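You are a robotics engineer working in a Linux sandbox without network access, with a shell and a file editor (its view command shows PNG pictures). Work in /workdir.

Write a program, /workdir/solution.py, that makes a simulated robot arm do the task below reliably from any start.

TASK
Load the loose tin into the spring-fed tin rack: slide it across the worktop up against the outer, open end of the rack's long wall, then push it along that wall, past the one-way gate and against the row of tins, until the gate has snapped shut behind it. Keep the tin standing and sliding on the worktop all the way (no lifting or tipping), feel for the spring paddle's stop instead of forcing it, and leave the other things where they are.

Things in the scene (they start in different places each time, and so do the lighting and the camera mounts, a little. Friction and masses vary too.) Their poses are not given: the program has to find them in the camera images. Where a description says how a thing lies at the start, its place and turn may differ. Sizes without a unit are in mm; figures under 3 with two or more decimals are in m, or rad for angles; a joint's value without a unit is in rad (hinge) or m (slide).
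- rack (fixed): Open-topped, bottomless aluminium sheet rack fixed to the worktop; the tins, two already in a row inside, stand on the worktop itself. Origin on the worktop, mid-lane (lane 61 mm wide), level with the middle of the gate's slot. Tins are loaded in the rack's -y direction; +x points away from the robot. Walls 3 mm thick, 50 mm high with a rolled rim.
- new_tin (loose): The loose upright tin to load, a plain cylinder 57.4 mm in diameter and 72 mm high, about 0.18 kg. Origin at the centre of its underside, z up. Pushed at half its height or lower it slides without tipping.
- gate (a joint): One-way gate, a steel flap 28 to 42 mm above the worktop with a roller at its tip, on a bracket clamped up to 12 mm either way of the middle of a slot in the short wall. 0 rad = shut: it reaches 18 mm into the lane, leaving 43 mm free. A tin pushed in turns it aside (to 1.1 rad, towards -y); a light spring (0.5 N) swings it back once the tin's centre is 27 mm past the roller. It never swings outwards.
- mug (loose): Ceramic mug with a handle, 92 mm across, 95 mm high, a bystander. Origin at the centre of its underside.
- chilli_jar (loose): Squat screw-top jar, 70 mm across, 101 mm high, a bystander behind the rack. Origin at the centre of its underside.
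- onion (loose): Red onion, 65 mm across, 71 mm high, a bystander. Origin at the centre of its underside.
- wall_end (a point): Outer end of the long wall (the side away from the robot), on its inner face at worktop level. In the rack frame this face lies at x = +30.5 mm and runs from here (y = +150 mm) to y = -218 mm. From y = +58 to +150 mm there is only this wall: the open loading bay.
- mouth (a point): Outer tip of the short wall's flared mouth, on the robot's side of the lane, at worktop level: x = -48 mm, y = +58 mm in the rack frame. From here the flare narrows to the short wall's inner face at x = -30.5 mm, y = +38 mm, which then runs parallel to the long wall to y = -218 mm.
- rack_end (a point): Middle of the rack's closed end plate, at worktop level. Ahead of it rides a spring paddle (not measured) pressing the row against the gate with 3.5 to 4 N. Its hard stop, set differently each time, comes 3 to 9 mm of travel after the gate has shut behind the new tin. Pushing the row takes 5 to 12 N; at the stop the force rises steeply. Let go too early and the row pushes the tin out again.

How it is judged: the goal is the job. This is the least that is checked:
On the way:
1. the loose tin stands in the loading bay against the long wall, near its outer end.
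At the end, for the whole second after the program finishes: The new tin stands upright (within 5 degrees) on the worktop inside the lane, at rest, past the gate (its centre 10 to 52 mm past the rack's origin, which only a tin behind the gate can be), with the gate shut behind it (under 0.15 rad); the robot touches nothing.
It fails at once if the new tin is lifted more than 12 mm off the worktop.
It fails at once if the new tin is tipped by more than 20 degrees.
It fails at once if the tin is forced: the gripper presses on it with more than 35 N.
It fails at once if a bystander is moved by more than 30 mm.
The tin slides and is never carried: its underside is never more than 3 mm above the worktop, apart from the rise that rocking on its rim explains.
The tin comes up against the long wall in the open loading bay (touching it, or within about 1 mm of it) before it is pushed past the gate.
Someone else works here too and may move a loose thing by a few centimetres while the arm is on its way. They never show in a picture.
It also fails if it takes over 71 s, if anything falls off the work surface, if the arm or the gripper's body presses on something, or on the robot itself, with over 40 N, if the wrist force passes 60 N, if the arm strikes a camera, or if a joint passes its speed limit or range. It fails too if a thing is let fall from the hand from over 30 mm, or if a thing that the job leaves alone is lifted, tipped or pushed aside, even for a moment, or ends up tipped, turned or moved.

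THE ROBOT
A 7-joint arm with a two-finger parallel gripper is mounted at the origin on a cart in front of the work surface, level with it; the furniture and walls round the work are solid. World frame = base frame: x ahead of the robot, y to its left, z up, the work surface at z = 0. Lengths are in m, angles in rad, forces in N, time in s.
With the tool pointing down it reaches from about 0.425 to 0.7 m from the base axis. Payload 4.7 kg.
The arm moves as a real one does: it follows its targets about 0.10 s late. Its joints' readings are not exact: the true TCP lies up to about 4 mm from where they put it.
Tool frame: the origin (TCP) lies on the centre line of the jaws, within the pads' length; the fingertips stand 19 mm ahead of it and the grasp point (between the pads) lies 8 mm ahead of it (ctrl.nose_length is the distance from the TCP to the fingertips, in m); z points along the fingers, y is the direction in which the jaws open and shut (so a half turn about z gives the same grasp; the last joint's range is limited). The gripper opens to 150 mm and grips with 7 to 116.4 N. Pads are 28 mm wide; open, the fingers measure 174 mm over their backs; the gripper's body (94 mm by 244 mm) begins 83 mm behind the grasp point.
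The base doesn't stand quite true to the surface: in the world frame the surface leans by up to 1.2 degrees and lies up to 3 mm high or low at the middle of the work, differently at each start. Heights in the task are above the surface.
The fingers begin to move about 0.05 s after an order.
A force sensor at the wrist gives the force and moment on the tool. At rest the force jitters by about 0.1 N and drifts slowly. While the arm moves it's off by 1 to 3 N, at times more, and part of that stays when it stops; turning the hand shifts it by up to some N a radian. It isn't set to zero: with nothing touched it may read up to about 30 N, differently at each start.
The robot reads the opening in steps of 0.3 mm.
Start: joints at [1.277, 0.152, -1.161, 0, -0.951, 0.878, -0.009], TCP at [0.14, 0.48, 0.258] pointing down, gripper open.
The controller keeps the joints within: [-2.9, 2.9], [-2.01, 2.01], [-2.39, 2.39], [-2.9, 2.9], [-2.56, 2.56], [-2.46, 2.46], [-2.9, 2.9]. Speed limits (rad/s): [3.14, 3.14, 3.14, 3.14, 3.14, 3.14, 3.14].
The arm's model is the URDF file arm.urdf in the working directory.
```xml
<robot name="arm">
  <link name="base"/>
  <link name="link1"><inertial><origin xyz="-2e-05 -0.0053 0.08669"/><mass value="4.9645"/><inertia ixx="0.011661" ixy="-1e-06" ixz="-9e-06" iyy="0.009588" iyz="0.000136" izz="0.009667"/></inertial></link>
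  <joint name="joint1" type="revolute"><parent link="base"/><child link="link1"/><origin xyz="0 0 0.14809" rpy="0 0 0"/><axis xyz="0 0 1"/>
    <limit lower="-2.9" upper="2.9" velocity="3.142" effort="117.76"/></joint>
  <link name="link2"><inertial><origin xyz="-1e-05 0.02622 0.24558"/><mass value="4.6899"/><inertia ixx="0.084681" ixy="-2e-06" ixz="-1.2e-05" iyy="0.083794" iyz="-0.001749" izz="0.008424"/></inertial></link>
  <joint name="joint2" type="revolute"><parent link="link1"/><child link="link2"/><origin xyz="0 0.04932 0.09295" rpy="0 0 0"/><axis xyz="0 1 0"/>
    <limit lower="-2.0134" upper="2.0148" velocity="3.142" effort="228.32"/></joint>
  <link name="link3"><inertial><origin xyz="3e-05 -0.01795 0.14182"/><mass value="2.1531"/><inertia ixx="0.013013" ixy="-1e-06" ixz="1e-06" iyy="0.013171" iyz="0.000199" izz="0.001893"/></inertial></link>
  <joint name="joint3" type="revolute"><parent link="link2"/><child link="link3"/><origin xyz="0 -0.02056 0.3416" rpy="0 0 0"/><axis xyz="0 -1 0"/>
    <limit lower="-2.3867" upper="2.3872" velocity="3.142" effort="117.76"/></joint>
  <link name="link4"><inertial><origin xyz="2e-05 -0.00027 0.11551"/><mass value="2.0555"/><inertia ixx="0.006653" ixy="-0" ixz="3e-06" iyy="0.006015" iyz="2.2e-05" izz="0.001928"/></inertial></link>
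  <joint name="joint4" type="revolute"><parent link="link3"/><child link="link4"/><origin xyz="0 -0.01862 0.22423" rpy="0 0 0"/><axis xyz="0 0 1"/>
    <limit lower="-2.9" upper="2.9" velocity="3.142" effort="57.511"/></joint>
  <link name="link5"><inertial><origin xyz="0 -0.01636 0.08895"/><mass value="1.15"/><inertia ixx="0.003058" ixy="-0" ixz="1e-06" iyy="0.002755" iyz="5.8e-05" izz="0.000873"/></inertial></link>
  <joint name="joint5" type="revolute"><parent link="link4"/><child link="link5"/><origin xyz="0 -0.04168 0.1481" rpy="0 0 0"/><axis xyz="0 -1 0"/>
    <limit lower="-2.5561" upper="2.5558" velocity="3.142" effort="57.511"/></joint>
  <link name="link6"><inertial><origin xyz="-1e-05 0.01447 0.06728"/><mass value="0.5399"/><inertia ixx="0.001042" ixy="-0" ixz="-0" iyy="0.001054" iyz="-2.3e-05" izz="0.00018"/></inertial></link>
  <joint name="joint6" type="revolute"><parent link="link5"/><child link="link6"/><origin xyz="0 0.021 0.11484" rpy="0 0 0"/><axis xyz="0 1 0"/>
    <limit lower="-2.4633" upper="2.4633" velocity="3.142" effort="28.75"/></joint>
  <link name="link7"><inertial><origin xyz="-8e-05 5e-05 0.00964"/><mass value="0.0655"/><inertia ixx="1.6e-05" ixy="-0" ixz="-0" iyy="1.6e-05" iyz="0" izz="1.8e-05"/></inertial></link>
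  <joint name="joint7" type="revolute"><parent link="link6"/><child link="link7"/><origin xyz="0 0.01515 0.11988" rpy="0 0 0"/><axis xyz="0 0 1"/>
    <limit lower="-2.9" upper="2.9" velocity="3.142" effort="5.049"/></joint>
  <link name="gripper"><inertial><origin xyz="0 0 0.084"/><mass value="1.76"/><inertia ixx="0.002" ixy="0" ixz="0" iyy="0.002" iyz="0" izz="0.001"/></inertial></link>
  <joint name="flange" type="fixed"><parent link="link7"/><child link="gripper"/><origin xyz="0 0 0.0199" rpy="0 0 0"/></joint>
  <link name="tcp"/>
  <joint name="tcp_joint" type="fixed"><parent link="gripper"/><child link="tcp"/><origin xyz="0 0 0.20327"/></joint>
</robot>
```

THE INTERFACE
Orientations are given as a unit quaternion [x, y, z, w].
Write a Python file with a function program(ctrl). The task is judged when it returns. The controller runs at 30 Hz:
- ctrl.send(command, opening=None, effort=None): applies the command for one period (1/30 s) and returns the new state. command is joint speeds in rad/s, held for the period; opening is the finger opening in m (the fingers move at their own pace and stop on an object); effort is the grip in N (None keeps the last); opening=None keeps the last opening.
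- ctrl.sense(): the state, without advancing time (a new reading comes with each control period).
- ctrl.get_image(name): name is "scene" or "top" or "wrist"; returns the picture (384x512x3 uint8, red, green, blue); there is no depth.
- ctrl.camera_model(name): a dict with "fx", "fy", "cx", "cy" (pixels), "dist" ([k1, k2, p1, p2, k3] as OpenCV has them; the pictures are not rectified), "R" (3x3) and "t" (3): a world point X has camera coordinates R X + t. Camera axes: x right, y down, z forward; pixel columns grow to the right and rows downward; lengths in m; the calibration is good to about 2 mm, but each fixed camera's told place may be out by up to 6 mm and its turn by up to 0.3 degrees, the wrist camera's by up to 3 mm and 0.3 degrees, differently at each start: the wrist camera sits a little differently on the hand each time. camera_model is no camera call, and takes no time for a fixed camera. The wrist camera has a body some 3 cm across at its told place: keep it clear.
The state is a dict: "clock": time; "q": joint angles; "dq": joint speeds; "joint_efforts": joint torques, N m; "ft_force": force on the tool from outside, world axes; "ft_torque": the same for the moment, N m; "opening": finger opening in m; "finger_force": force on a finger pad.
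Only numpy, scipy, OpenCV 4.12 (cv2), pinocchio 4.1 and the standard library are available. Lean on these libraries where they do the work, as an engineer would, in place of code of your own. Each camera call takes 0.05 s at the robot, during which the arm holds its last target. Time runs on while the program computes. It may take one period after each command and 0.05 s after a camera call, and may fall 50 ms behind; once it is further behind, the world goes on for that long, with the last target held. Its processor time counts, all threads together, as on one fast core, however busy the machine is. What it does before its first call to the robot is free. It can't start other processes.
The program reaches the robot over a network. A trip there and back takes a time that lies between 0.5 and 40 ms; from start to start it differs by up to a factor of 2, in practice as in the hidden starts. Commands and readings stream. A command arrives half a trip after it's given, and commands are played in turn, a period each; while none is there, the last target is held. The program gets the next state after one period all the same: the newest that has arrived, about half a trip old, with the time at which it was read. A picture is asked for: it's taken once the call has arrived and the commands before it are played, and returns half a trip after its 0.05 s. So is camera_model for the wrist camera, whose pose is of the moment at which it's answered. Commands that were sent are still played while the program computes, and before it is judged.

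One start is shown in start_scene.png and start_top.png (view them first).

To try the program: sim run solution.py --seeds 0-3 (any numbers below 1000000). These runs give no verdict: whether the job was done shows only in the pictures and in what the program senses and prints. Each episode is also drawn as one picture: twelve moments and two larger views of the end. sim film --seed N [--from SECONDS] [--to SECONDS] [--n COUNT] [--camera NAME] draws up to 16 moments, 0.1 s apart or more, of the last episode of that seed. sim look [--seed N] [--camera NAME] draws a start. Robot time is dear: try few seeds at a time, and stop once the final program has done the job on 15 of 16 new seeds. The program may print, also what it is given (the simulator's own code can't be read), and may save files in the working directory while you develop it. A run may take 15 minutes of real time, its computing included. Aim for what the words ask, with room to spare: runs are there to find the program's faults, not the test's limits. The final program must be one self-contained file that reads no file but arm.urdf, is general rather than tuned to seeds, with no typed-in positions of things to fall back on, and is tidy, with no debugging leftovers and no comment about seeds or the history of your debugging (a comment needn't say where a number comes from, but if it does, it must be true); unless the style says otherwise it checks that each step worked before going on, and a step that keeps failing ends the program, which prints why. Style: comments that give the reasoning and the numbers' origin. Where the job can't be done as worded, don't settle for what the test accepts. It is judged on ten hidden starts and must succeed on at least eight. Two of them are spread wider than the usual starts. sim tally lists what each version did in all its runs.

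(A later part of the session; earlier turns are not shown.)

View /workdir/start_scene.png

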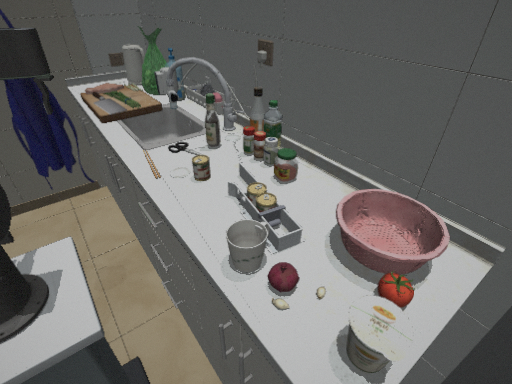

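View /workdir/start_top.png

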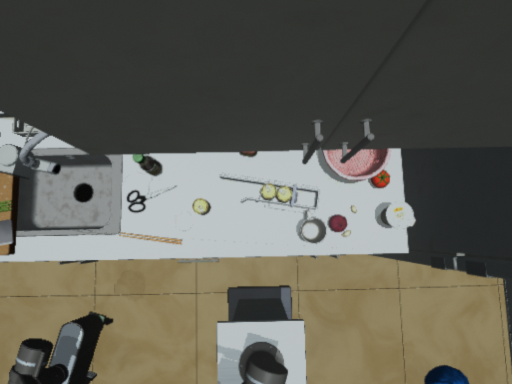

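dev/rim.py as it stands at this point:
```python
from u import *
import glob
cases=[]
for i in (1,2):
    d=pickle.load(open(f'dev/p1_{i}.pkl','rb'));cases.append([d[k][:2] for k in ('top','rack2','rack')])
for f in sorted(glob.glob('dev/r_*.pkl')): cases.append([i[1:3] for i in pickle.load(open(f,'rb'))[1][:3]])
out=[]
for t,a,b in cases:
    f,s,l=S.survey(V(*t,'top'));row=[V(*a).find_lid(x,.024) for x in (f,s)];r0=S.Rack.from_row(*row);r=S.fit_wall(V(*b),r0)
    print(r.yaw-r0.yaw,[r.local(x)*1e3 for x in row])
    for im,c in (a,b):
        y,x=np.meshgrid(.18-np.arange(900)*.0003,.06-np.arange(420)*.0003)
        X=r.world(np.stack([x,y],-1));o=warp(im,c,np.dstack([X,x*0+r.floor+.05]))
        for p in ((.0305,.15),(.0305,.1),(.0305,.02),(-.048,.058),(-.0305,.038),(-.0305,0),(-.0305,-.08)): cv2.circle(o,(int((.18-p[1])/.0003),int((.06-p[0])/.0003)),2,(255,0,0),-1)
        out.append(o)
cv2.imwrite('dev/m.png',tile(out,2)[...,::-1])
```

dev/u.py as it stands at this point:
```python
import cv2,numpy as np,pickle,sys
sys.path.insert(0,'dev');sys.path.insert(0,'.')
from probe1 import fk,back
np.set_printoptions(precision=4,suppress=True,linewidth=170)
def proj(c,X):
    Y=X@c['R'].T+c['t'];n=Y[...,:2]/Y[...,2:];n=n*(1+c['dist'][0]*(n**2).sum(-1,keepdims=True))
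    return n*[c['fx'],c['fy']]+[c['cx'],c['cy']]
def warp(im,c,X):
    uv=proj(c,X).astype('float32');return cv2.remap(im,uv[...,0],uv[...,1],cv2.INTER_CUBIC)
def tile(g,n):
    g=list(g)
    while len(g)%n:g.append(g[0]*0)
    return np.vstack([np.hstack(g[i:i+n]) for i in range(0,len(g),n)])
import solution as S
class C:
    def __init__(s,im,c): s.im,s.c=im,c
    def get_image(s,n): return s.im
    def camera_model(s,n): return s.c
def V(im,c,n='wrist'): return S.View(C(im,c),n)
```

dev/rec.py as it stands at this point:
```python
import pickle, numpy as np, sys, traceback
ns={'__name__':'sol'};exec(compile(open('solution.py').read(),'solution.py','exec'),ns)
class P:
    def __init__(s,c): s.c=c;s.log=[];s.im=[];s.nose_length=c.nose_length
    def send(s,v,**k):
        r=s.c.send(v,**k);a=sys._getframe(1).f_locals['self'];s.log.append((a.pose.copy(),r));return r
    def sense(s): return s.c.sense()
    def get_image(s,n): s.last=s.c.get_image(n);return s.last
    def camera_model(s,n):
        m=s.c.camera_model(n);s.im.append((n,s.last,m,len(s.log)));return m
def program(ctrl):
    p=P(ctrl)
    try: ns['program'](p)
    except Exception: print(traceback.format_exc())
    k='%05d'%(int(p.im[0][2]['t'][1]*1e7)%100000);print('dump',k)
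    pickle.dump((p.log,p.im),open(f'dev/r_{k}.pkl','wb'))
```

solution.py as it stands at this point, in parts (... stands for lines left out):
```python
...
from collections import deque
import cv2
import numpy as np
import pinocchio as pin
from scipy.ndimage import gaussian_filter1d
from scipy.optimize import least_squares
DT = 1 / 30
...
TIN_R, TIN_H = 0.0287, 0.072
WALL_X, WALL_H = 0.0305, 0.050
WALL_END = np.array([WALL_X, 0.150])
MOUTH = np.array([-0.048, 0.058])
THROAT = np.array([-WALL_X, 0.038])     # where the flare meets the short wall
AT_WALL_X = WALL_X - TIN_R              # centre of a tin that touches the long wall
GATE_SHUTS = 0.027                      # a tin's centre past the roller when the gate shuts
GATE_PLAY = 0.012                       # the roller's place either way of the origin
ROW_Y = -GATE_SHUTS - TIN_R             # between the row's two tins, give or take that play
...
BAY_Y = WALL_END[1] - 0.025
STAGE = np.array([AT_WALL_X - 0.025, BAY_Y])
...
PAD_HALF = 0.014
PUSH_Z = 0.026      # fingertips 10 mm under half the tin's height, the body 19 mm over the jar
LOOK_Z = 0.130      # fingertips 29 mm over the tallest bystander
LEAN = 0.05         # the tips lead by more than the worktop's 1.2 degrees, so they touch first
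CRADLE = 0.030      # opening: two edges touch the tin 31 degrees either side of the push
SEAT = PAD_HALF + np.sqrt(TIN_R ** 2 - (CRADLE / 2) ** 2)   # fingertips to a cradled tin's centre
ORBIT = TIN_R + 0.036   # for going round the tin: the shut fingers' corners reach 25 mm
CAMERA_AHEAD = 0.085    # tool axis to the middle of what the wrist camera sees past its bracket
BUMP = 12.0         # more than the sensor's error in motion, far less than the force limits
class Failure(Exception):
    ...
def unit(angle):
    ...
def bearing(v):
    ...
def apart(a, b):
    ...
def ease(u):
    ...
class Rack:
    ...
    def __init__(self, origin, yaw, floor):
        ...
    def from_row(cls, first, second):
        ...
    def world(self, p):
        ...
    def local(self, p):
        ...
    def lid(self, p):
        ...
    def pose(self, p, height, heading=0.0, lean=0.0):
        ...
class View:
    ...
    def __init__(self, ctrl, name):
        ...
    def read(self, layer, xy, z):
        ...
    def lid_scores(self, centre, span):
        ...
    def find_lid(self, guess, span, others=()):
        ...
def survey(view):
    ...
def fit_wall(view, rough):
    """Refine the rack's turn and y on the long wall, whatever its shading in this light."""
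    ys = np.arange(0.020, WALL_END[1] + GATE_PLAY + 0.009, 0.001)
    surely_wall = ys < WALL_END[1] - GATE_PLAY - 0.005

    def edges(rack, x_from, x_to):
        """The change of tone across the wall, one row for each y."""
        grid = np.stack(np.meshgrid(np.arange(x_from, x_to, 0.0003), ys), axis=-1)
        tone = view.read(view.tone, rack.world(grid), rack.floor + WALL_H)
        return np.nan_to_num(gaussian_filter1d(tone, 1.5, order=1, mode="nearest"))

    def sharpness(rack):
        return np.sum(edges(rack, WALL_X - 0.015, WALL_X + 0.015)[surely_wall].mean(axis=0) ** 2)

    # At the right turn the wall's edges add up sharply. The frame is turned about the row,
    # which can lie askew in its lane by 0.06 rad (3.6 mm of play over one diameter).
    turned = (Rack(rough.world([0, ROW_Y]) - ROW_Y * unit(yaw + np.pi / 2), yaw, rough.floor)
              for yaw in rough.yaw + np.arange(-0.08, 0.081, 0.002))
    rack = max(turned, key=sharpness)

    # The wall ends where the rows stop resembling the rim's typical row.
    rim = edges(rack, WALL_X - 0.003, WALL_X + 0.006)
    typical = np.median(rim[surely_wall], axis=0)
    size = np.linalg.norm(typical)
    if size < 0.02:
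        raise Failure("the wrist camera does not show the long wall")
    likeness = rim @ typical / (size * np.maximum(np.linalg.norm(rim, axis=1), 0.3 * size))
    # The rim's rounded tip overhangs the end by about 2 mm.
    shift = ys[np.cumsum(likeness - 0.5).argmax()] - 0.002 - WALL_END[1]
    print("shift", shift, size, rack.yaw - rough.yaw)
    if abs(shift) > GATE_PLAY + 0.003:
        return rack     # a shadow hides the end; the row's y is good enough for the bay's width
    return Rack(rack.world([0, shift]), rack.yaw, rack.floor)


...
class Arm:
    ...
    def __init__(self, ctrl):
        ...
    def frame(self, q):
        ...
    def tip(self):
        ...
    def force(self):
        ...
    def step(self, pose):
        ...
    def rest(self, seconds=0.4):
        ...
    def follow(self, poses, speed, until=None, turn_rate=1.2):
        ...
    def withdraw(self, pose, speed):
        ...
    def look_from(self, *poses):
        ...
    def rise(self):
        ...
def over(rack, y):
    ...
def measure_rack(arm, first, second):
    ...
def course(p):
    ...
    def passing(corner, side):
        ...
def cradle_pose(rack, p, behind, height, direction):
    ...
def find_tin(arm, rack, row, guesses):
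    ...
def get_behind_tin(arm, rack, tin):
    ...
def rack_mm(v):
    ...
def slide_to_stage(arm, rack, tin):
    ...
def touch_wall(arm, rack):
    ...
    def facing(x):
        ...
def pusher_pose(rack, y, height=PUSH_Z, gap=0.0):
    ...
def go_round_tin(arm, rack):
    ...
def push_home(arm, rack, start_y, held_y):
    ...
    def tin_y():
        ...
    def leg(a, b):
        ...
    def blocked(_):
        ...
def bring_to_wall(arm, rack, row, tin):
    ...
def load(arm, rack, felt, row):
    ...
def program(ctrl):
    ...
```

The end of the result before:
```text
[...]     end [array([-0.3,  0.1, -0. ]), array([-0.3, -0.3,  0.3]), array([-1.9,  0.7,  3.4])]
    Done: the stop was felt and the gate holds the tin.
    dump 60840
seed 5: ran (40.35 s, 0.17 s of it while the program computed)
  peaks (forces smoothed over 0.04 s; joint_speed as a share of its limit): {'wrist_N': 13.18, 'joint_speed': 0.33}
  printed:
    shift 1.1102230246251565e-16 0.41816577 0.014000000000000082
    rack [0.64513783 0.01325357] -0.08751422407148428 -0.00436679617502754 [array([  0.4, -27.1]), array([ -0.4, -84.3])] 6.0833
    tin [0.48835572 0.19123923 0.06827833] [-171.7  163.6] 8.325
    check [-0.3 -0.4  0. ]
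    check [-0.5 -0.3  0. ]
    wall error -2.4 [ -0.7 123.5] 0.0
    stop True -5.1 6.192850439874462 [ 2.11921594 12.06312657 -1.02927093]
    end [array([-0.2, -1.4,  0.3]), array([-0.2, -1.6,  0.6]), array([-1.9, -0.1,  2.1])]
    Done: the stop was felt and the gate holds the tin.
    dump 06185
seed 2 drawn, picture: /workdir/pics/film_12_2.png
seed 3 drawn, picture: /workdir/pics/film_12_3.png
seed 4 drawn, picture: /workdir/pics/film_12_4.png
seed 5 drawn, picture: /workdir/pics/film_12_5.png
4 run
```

```bash
cd /workdir; python3 dev/rim.py >/dev/null; python3 -c "
from dev.u import *
m=cv2.imread('dev/m.png');g=[m[i:i+420,900:] for i in range(0,len(m),420)];cv2.imwrite('dev/m.png',cv2.resize(tile(g,3),None,fx=.7,fy=.7))
o=[]
for k in ('53831','11071','60840','06185'):
    o+=[i[1] for i in pickle.load(open(f'dev/r_{k}.pkl','rb'))[1][-3:]]
cv2.imwrite('dev/m2.png',tile(o,3)[...,::-1])
"; sim film --seed 3 --from 22 --to 37 --n 16 --camera scene;  sim film --seed 4 --from 8 --to 25 --n 16 --camera top
```

View /workdir/dev/m.png

View /workdir/dev/m2.png

```text
picture: /workdir/pics/part_0_3.png
picture: /workdir/pics/part_1_4.png
```

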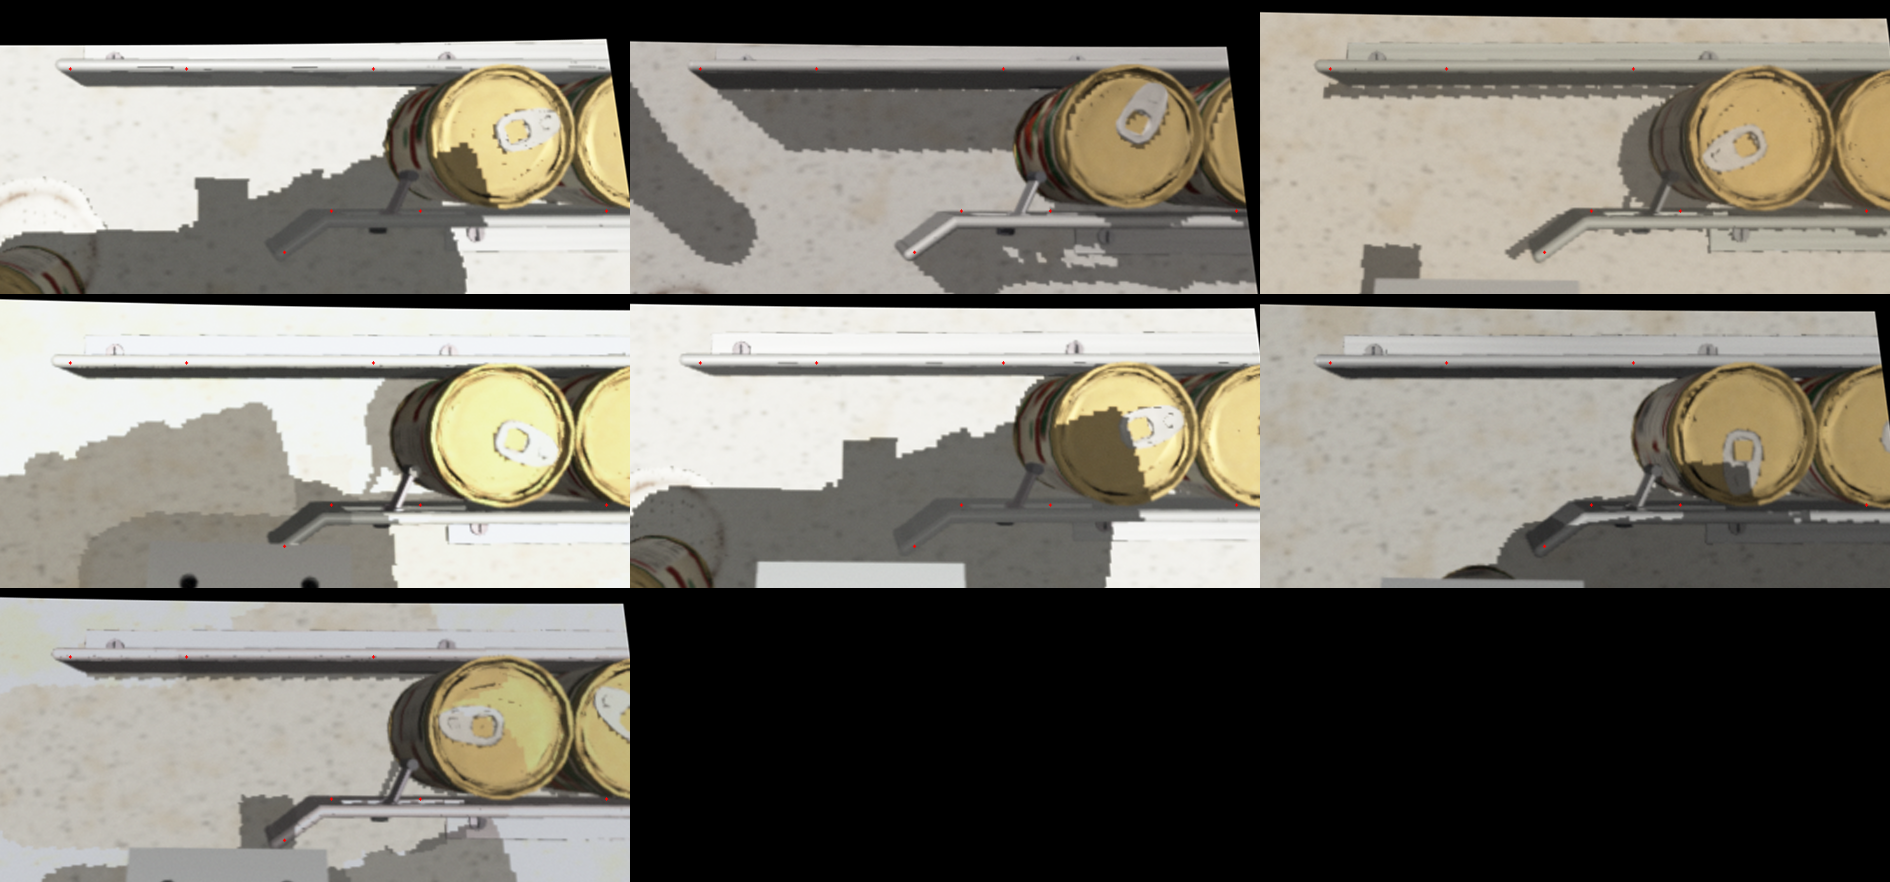

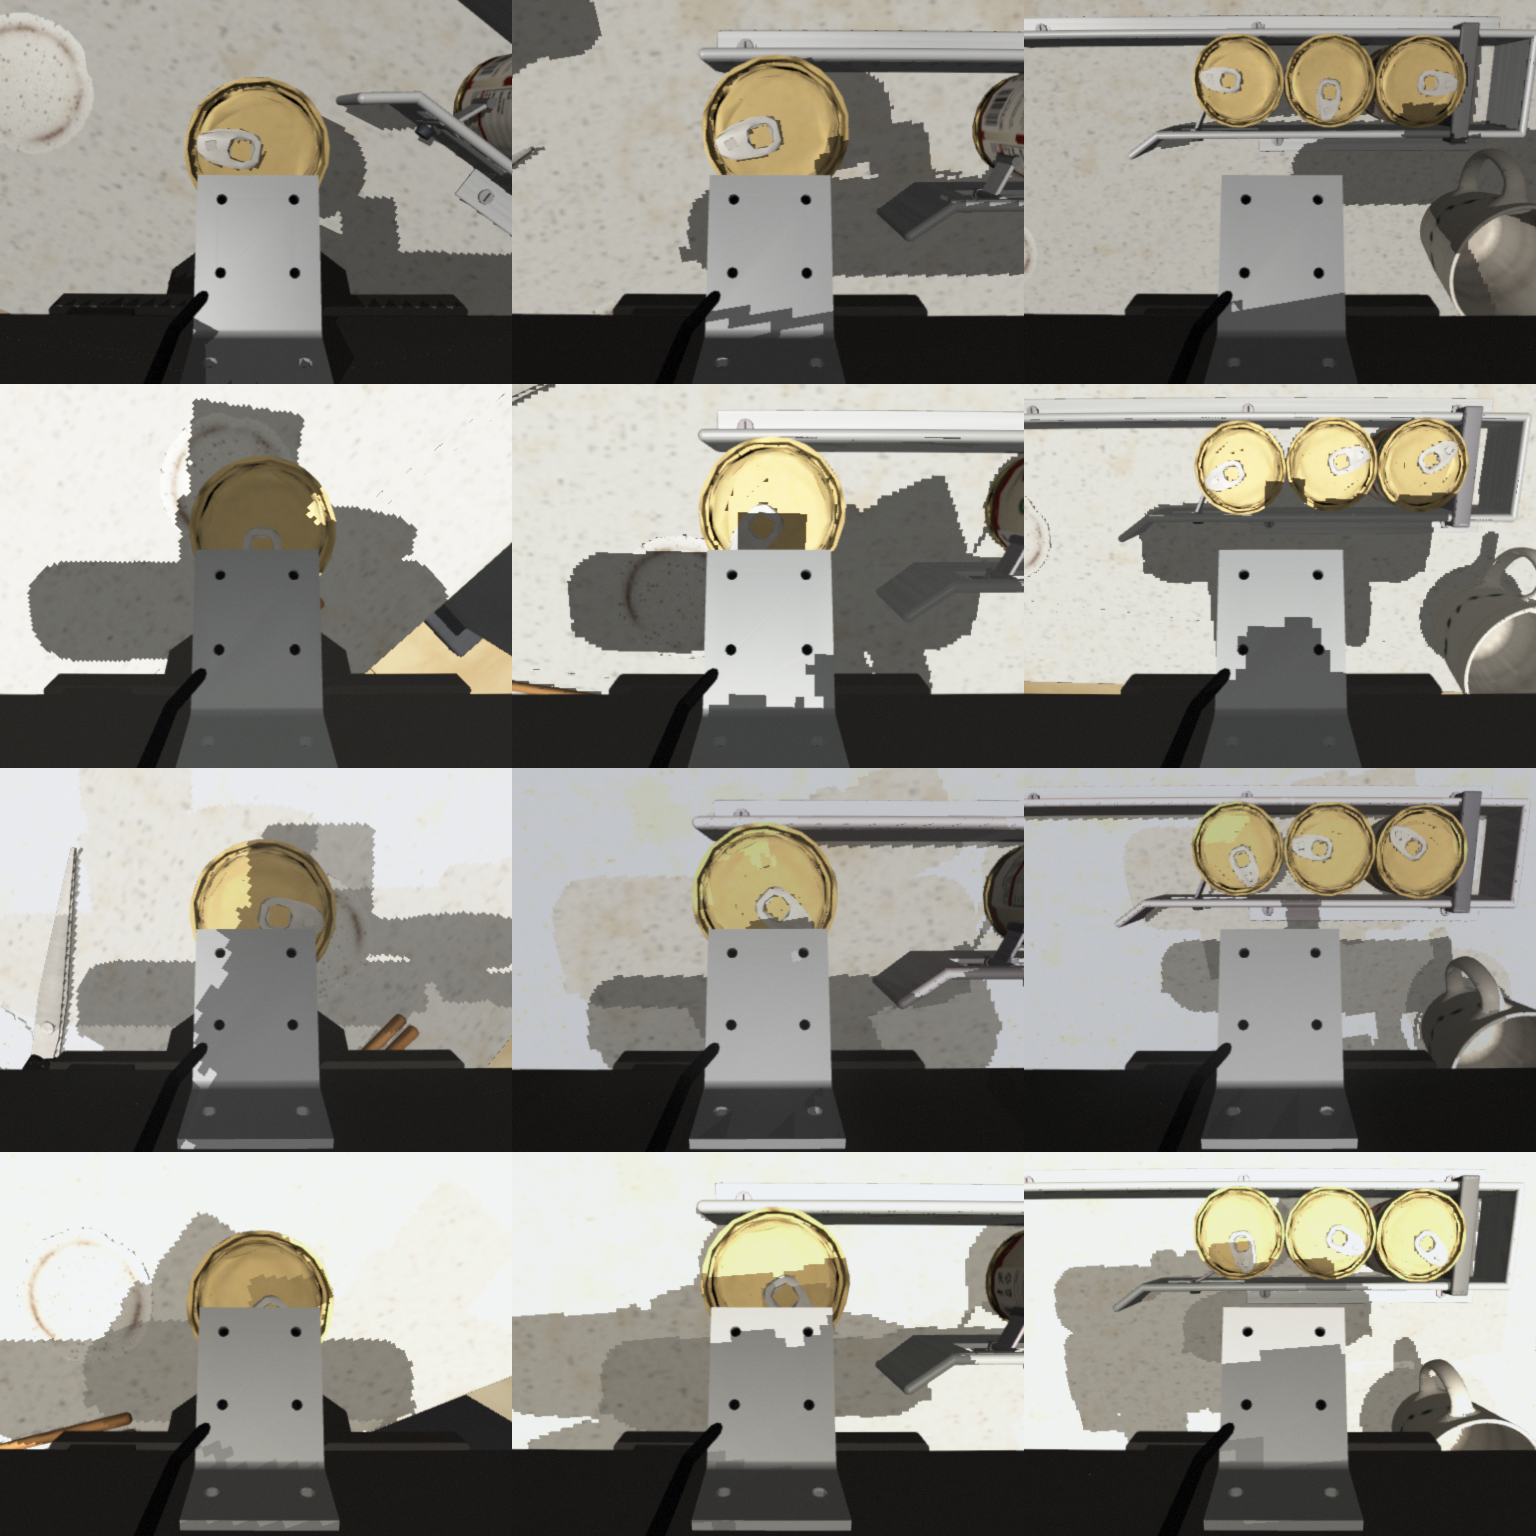

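View /workdir/pics/part_0_3.png

View /workdir/pics/part_1_4.png

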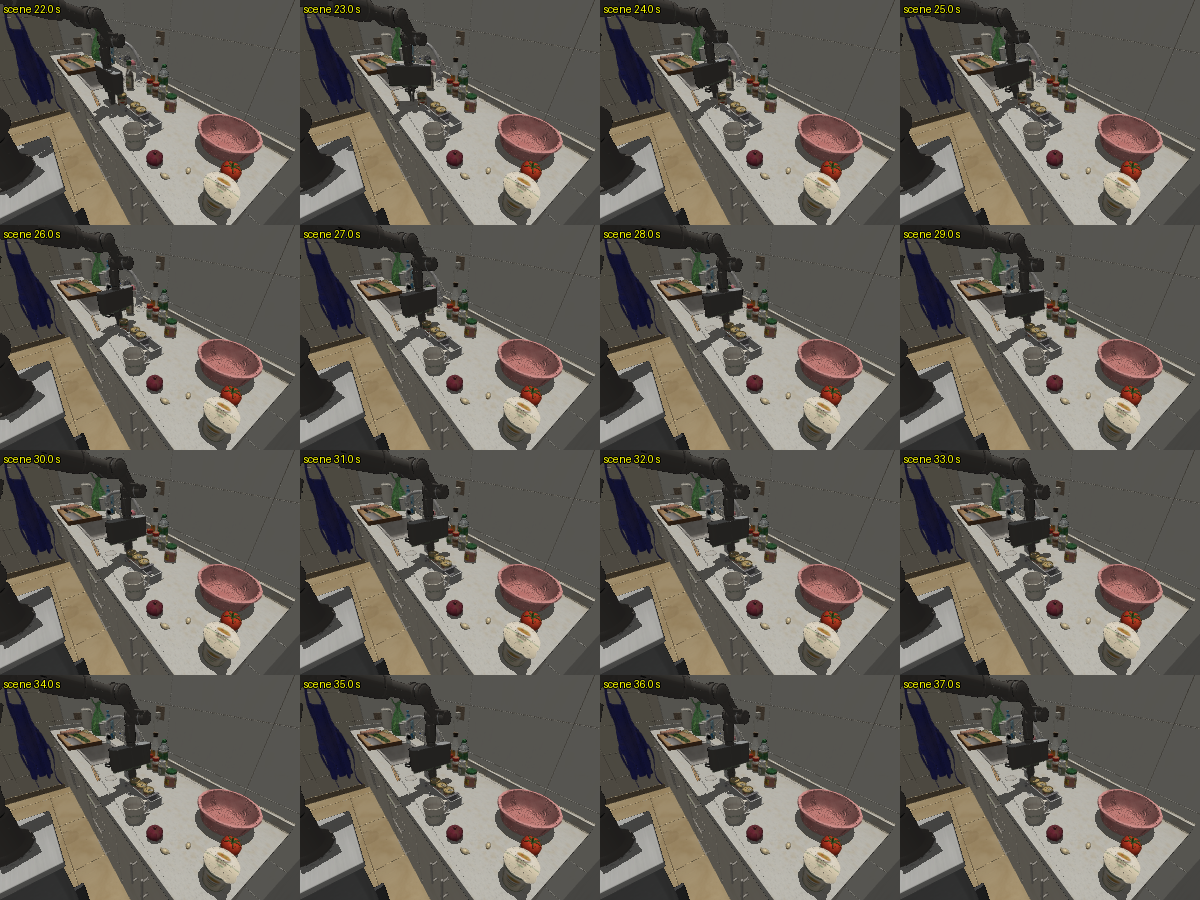

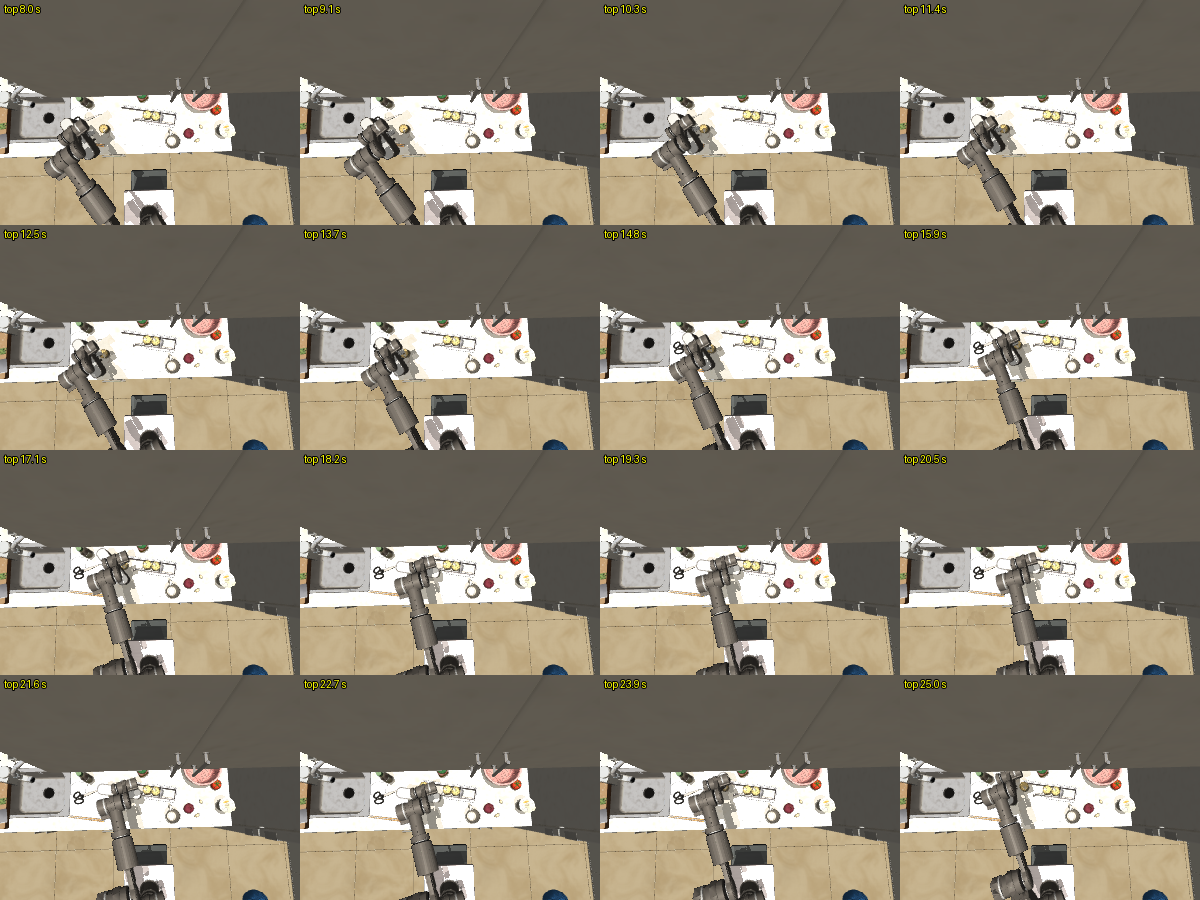

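```bash
cd /workdir; python3 - <<'E'
s=open('solution.py').read()
s=s.replace('''    # The rim's rounded tip overhangs the end by about 2 mm.
    shift = ys[np.cumsum(likeness - 0.5).argmax()] - 0.002 - WALL_END[1]''','''    shift = ys[np.cumsum(likeness - 0.5).argmax()] - WALL_END[1]''')
open('solution.py','w').write(s)
r=open('dev/rec.py').read()
r=r.replace("open('solution.py').read()","open('solution.py').read().replace('turn + np.pi / 2, -LEAN','turn - np.pi / 2, LEAN').replace('        force, to_go =','''        if len(arm.ctrl.log) % 15 == 0: View(arm.ctrl, 'wrist')\\n        force, to_go =''')")
open('dev/rec2.py','w').write(r)
E
cat > dev/clear.py <<'E'
from u import *
segs=np.array([[(-.05,.058),(-.0325,.038)],[(-.0325,.038),(-.0325,-.22)],[(.0325,.15),(.0325,-.22)],[(-.037,.02),(-.037,-.015)]])
def dist(P):
    P=np.array(P).reshape(-1,1,2);a=segs[:,0];d=segs[:,1]-a;t=np.clip(((P-a)*d).sum(-1)/(d*d).sum(-1),0,1)
    return np.linalg.norm(P-a-t[...,None]*d,axis=-1).min()-.0025
def plan(r,p):
    pl=[np.array(p)]
    while np.linalg.norm(S.STAGE-pl[-1])>.002 and len(pl)<301: pl.append(pl[-1]+.002*S.unit(S.course(pl[-1])))
    po=[S.cradle_pose(r,pl[0],S.SEAT+.016,.026,S.course(pl[0]))]+[S.cradle_pose(r,q,S.SEAT,.026,S.course(q)) for q in pl]
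    po+=[S.cradle_pose(r,S.STAGE,S.SEAT,.026,h) for h in np.linspace(S.course(pl[-1]),0,8)]
    return pl,np.array(po)
def corners(po,a,b): return [p[:2]+i*a*S.unit(p[3])+j*b*S.unit(p[3]+np.pi/2) for p in po for i in(-1,0,1) for j in(-1,1)]
r=S.Rack([0,0],0,0)
xs=(-.25,-.18,-.13,-.1,-.085,-.075,-.05,-.02,.02,.05);print('     ',*['%11.3f'%x for x in xs])
for y in (.32,.26,.2,.16,.13,.1,.07,.04,.0,-.05,-.1):
    o=[]
    for x in xs:
        if dist([(x,y)])<.033 or (x>-.03 and y<.06) or(x>.02 and y<.15): o.append(' '*11);continue
        pl,po=plan(r,(x,y));o.append('%3d/%3d/%3d'%(1e3*(dist(pl)-.0287),1e3*dist(corners(po,.014,.027)),len(pl)))
    print('%5.2f'%y,*o)
rng=np.random.default_rng(0)
for k in (1,1.4):
    c=[]
    for i in range(400):
        u=rng.uniform(-k,k,5);r=S.Rack([.62+.045*u[0],.04+.065*u[1]],.2*u[2],0);p=r.local(np.array([.49+.07*u[3],.16+.125*u[4]])+.025*S.unit(rng.uniform(0,7)))
        if dist([p])<.045:continue
        pl,po=plan(r,p);po=np.vstack([po,S.cradle_pose(r,p,.085,.13,S.course(p)),S.pusher_pose(r,S.BAY_Y,gap=.022),S.cradle_pose(r,np.array([.002,.125]),S.SEAT,0,0)])
        d=np.array([.722,.40])-po[:,:2];a=np.abs((d*S.unit(po[:,3]).T).sum(1))-.047;b=np.abs((d*S.unit(po[:,3]+np.pi/2).T).sum(1))-.122
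        e=np.hypot(a.clip(0),b.clip(0))-.028;c.append(e.min())
        if e.min()<0 and k>1: print(r.origin,round(r.yaw,2),r.world(p),e.argmin()-len(e),len(e),e.min().round(3))
    print(k,np.percentile(c,[0,2,10,50]),np.mean(np.array(c)<0))
E
python3 dev/clear.py; sim run dev/rec2.py --seeds 7,11
```

```text
           -0.250      -0.180      -0.130      -0.100      -0.085      -0.075      -0.050      -0.020       0.020       0.050
 0.32  25/ 37/150  24/ 37/126  24/ 37/112  25/ 37/105  24/ 35/103  24/ 33/101  24/ 29/ 99  24/ 25/ 98  17/ 19/100  17/ 19/105
 0.26  26/ 37/132  25/ 37/104  24/ 37/ 87  25/ 37/ 78  24/ 37/ 75  24/ 37/ 73  24/ 31/ 69  23/ 25/ 68  17/ 19/ 71  17/ 19/ 78
 0.20  25/ 37/120  26/ 37/ 87  24/ 37/ 66  25/ 37/ 54  25/ 37/ 49  25/ 37/ 46  25/ 36/ 40  23/ 25/ 38  16/ 19/ 46  15/ 19/ 60
 0.16  26/ 37/115  25/ 37/ 81  24/ 37/ 57  24/ 37/ 43  25/ 37/ 36  24/ 37/ 32  24/ 37/ 23  21/ 23/ 18                        
 0.13  25/ 37/114  25/ 37/ 79  25/ 37/ 54  25/ 37/ 39  24/ 37/ 32  24/ 37/ 27  25/ 37/ 14  21/  4/  3                        
 0.10  24/ 34/115  25/ 32/ 80  26/ 29/ 55  24/ 25/ 41  20/ 22/ 34  17/ 19/ 29  10/  1/ 19  20/ -2/ 13                        
 0.07  25/ 29/117  23/ 24/ 84  16/ 17/ 61  14/ 16/ 48   5/  8/ 43                                                            
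 0.04  22/ 23/122  14/ 16/ 90  14/ 16/ 69  13/ 16/ 62   8/ 11/ 59                                                            
 0.00  14/ 16/130  14/ 16/101  13/ 16/ 86  13/ 16/ 82  13/ 16/ 82   6/ 11/ 83                                                
-0.05  14/ 16/144  13/ 16/120  13/ 16/109  13/ 16/107  13/ 16/107  11/ 13/107                                                
-0.10  14/ 16/162  13/ 16/142  13/ 16/133  13/ 16/131  13/ 16/132  11/ 13/132                                                
1 [-0.0143  0.0127  0.0304  0.0767] 0.002849002849002849
[0.672  0.1001] 0.13 [ 0.5064 -0.01  ] -2 148 -0.002
[0.6558 0.1185] 0.17 [0.4478 0.2427] -2 95 -0.006
[0.6269 0.1307] -0.16 [ 0.4997 -0.0106] -2 173 -0.002
[0.6308 0.1175] 0.09 [0.4603 0.17  ] -2 89 -0.002
[0.6809 0.107 ] 0.27 [ 0.573 -0.014] -2 140 -0.001
[0.6076 0.0768] -0.03 [0.587  0.3025] -3 62 -0.014
[0.5732 0.0003] 0.23 [0.6009 0.32  ] -3 123 -0.028
[0.6769 0.1024] 0.14 [0.5631 0.2722] -2 57 -0.003
[0.6663 0.1177] 0.02 [0.4513 0.1852] -2 111 -0.004
[0.6088 0.1254] -0.14 [0.4773 0.1935] -2 82 -0.001
[0.665  0.1052] 0.08 [0.518  0.2532] -2 71 -0.001
[0.6556 0.1308] -0.13 [0.4462 0.2287] -2 115 -0.002
[0.6532 0.1027] 0.09 [0.4674 0.1622] -2 95 -0.002
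[0.6298 0.1273] 0.1 [0.488  0.2231] -2 67 -0.001
[ 0.5589 -0.0335] 0.03 [0.6089 0.2873] -3 118 -0.011
[0.6742 0.112 ] 0.18 [0.5361 0.2359] -2 59 -0.015
[0.6561 0.125 ] 0.16 [0.4636 0.0936] -2 119 -0.012
[0.6699 0.0086] 0.25 [0.5901 0.3367] -3 120 -0.011
[0.5666 0.0315] 0.06 [0.5695 0.3103] -3 92 -0.022
[0.5643 0.0689] -0.16 [0.5934 0.3388] -86 86 -0.028
1.4 [-0.028  -0.0113  0.0066  0.0653] 0.062111801242236024
seed 7: ran (40.86 s, 0.27 s of it while the program computed)
  peaks (forces smoothed over 0.04 s; joint_speed as a share of its limit): {'wrist_N': 13.62, 'joint_speed': 0.41}
  printed:
    shift -0.009999999999999898 0.39433256 0.014000000000000068
    rack [ 0.65295885 -0.00129848] 0.15587887443321985 -0.0002475682761648862 [array([  0.4, -16.9]), array([ -0.4, -74.5])] 6.1833
    tin [0.53532401 0.07966488 0.07033858] [-103.6   98.2] 7.925
    check [-0.3  0.   0. ]
    check [-0.3  0.2  0. ]
    wall error 2.1 [  0.7 126.2] 0.0
    stop True -12.1 6.272895930335198 [-0.1627674  12.66934706 -1.77525834]
    end [array([ 0.1, -0.2,  0.1]), array([-0.9, -0.6,  1.2]), array([-0.6,  0.3,  2. ])]
    Done: the stop was felt and the gate holds the tin.
    dump 90186
seed 11: ran (47.26 s, 0.22 s of it while the program computed)
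  peaks (forces smoothed over 0.04 s; joint_speed as a share of its limit): {'wrist_N': 13.02, 'joint_speed': 0.39}
  printed:
    shift -0.0019999999999998908 0.3575022 0.016000000000000084
    rack [0.59897011 0.10266748] -0.11694694065435123 -0.006428352518222533 [array([  0.5, -24.9]), array([ -0.5, -82.5])] 5.7417
    tin [0.43082909 0.0452139  0.06216928] [-160.3  -76.7] 8.6333
    check [-0.6 -0.   0. ]
    check [-0.9  0.2  0. ]
    wall error 3.4 [ -0.3 125.1] 0.0
    stop True -13.4 5.383931067135777 [ 3.10792788 11.47419115 -1.84017606]
    end [array([ 0.1,  0.1, -0.4]), array([-0.7, -0.1,  1.2]), array([-1.7,  1.3,  5. ])]
    Done: the stop was felt and the gate holds the tin.
    dump 86495
seed 7 drawn, picture: /workdir/pics/film_14_7.png
seed 11 drawn, picture: /workdir/pics/film_14_11.png
2 run
```

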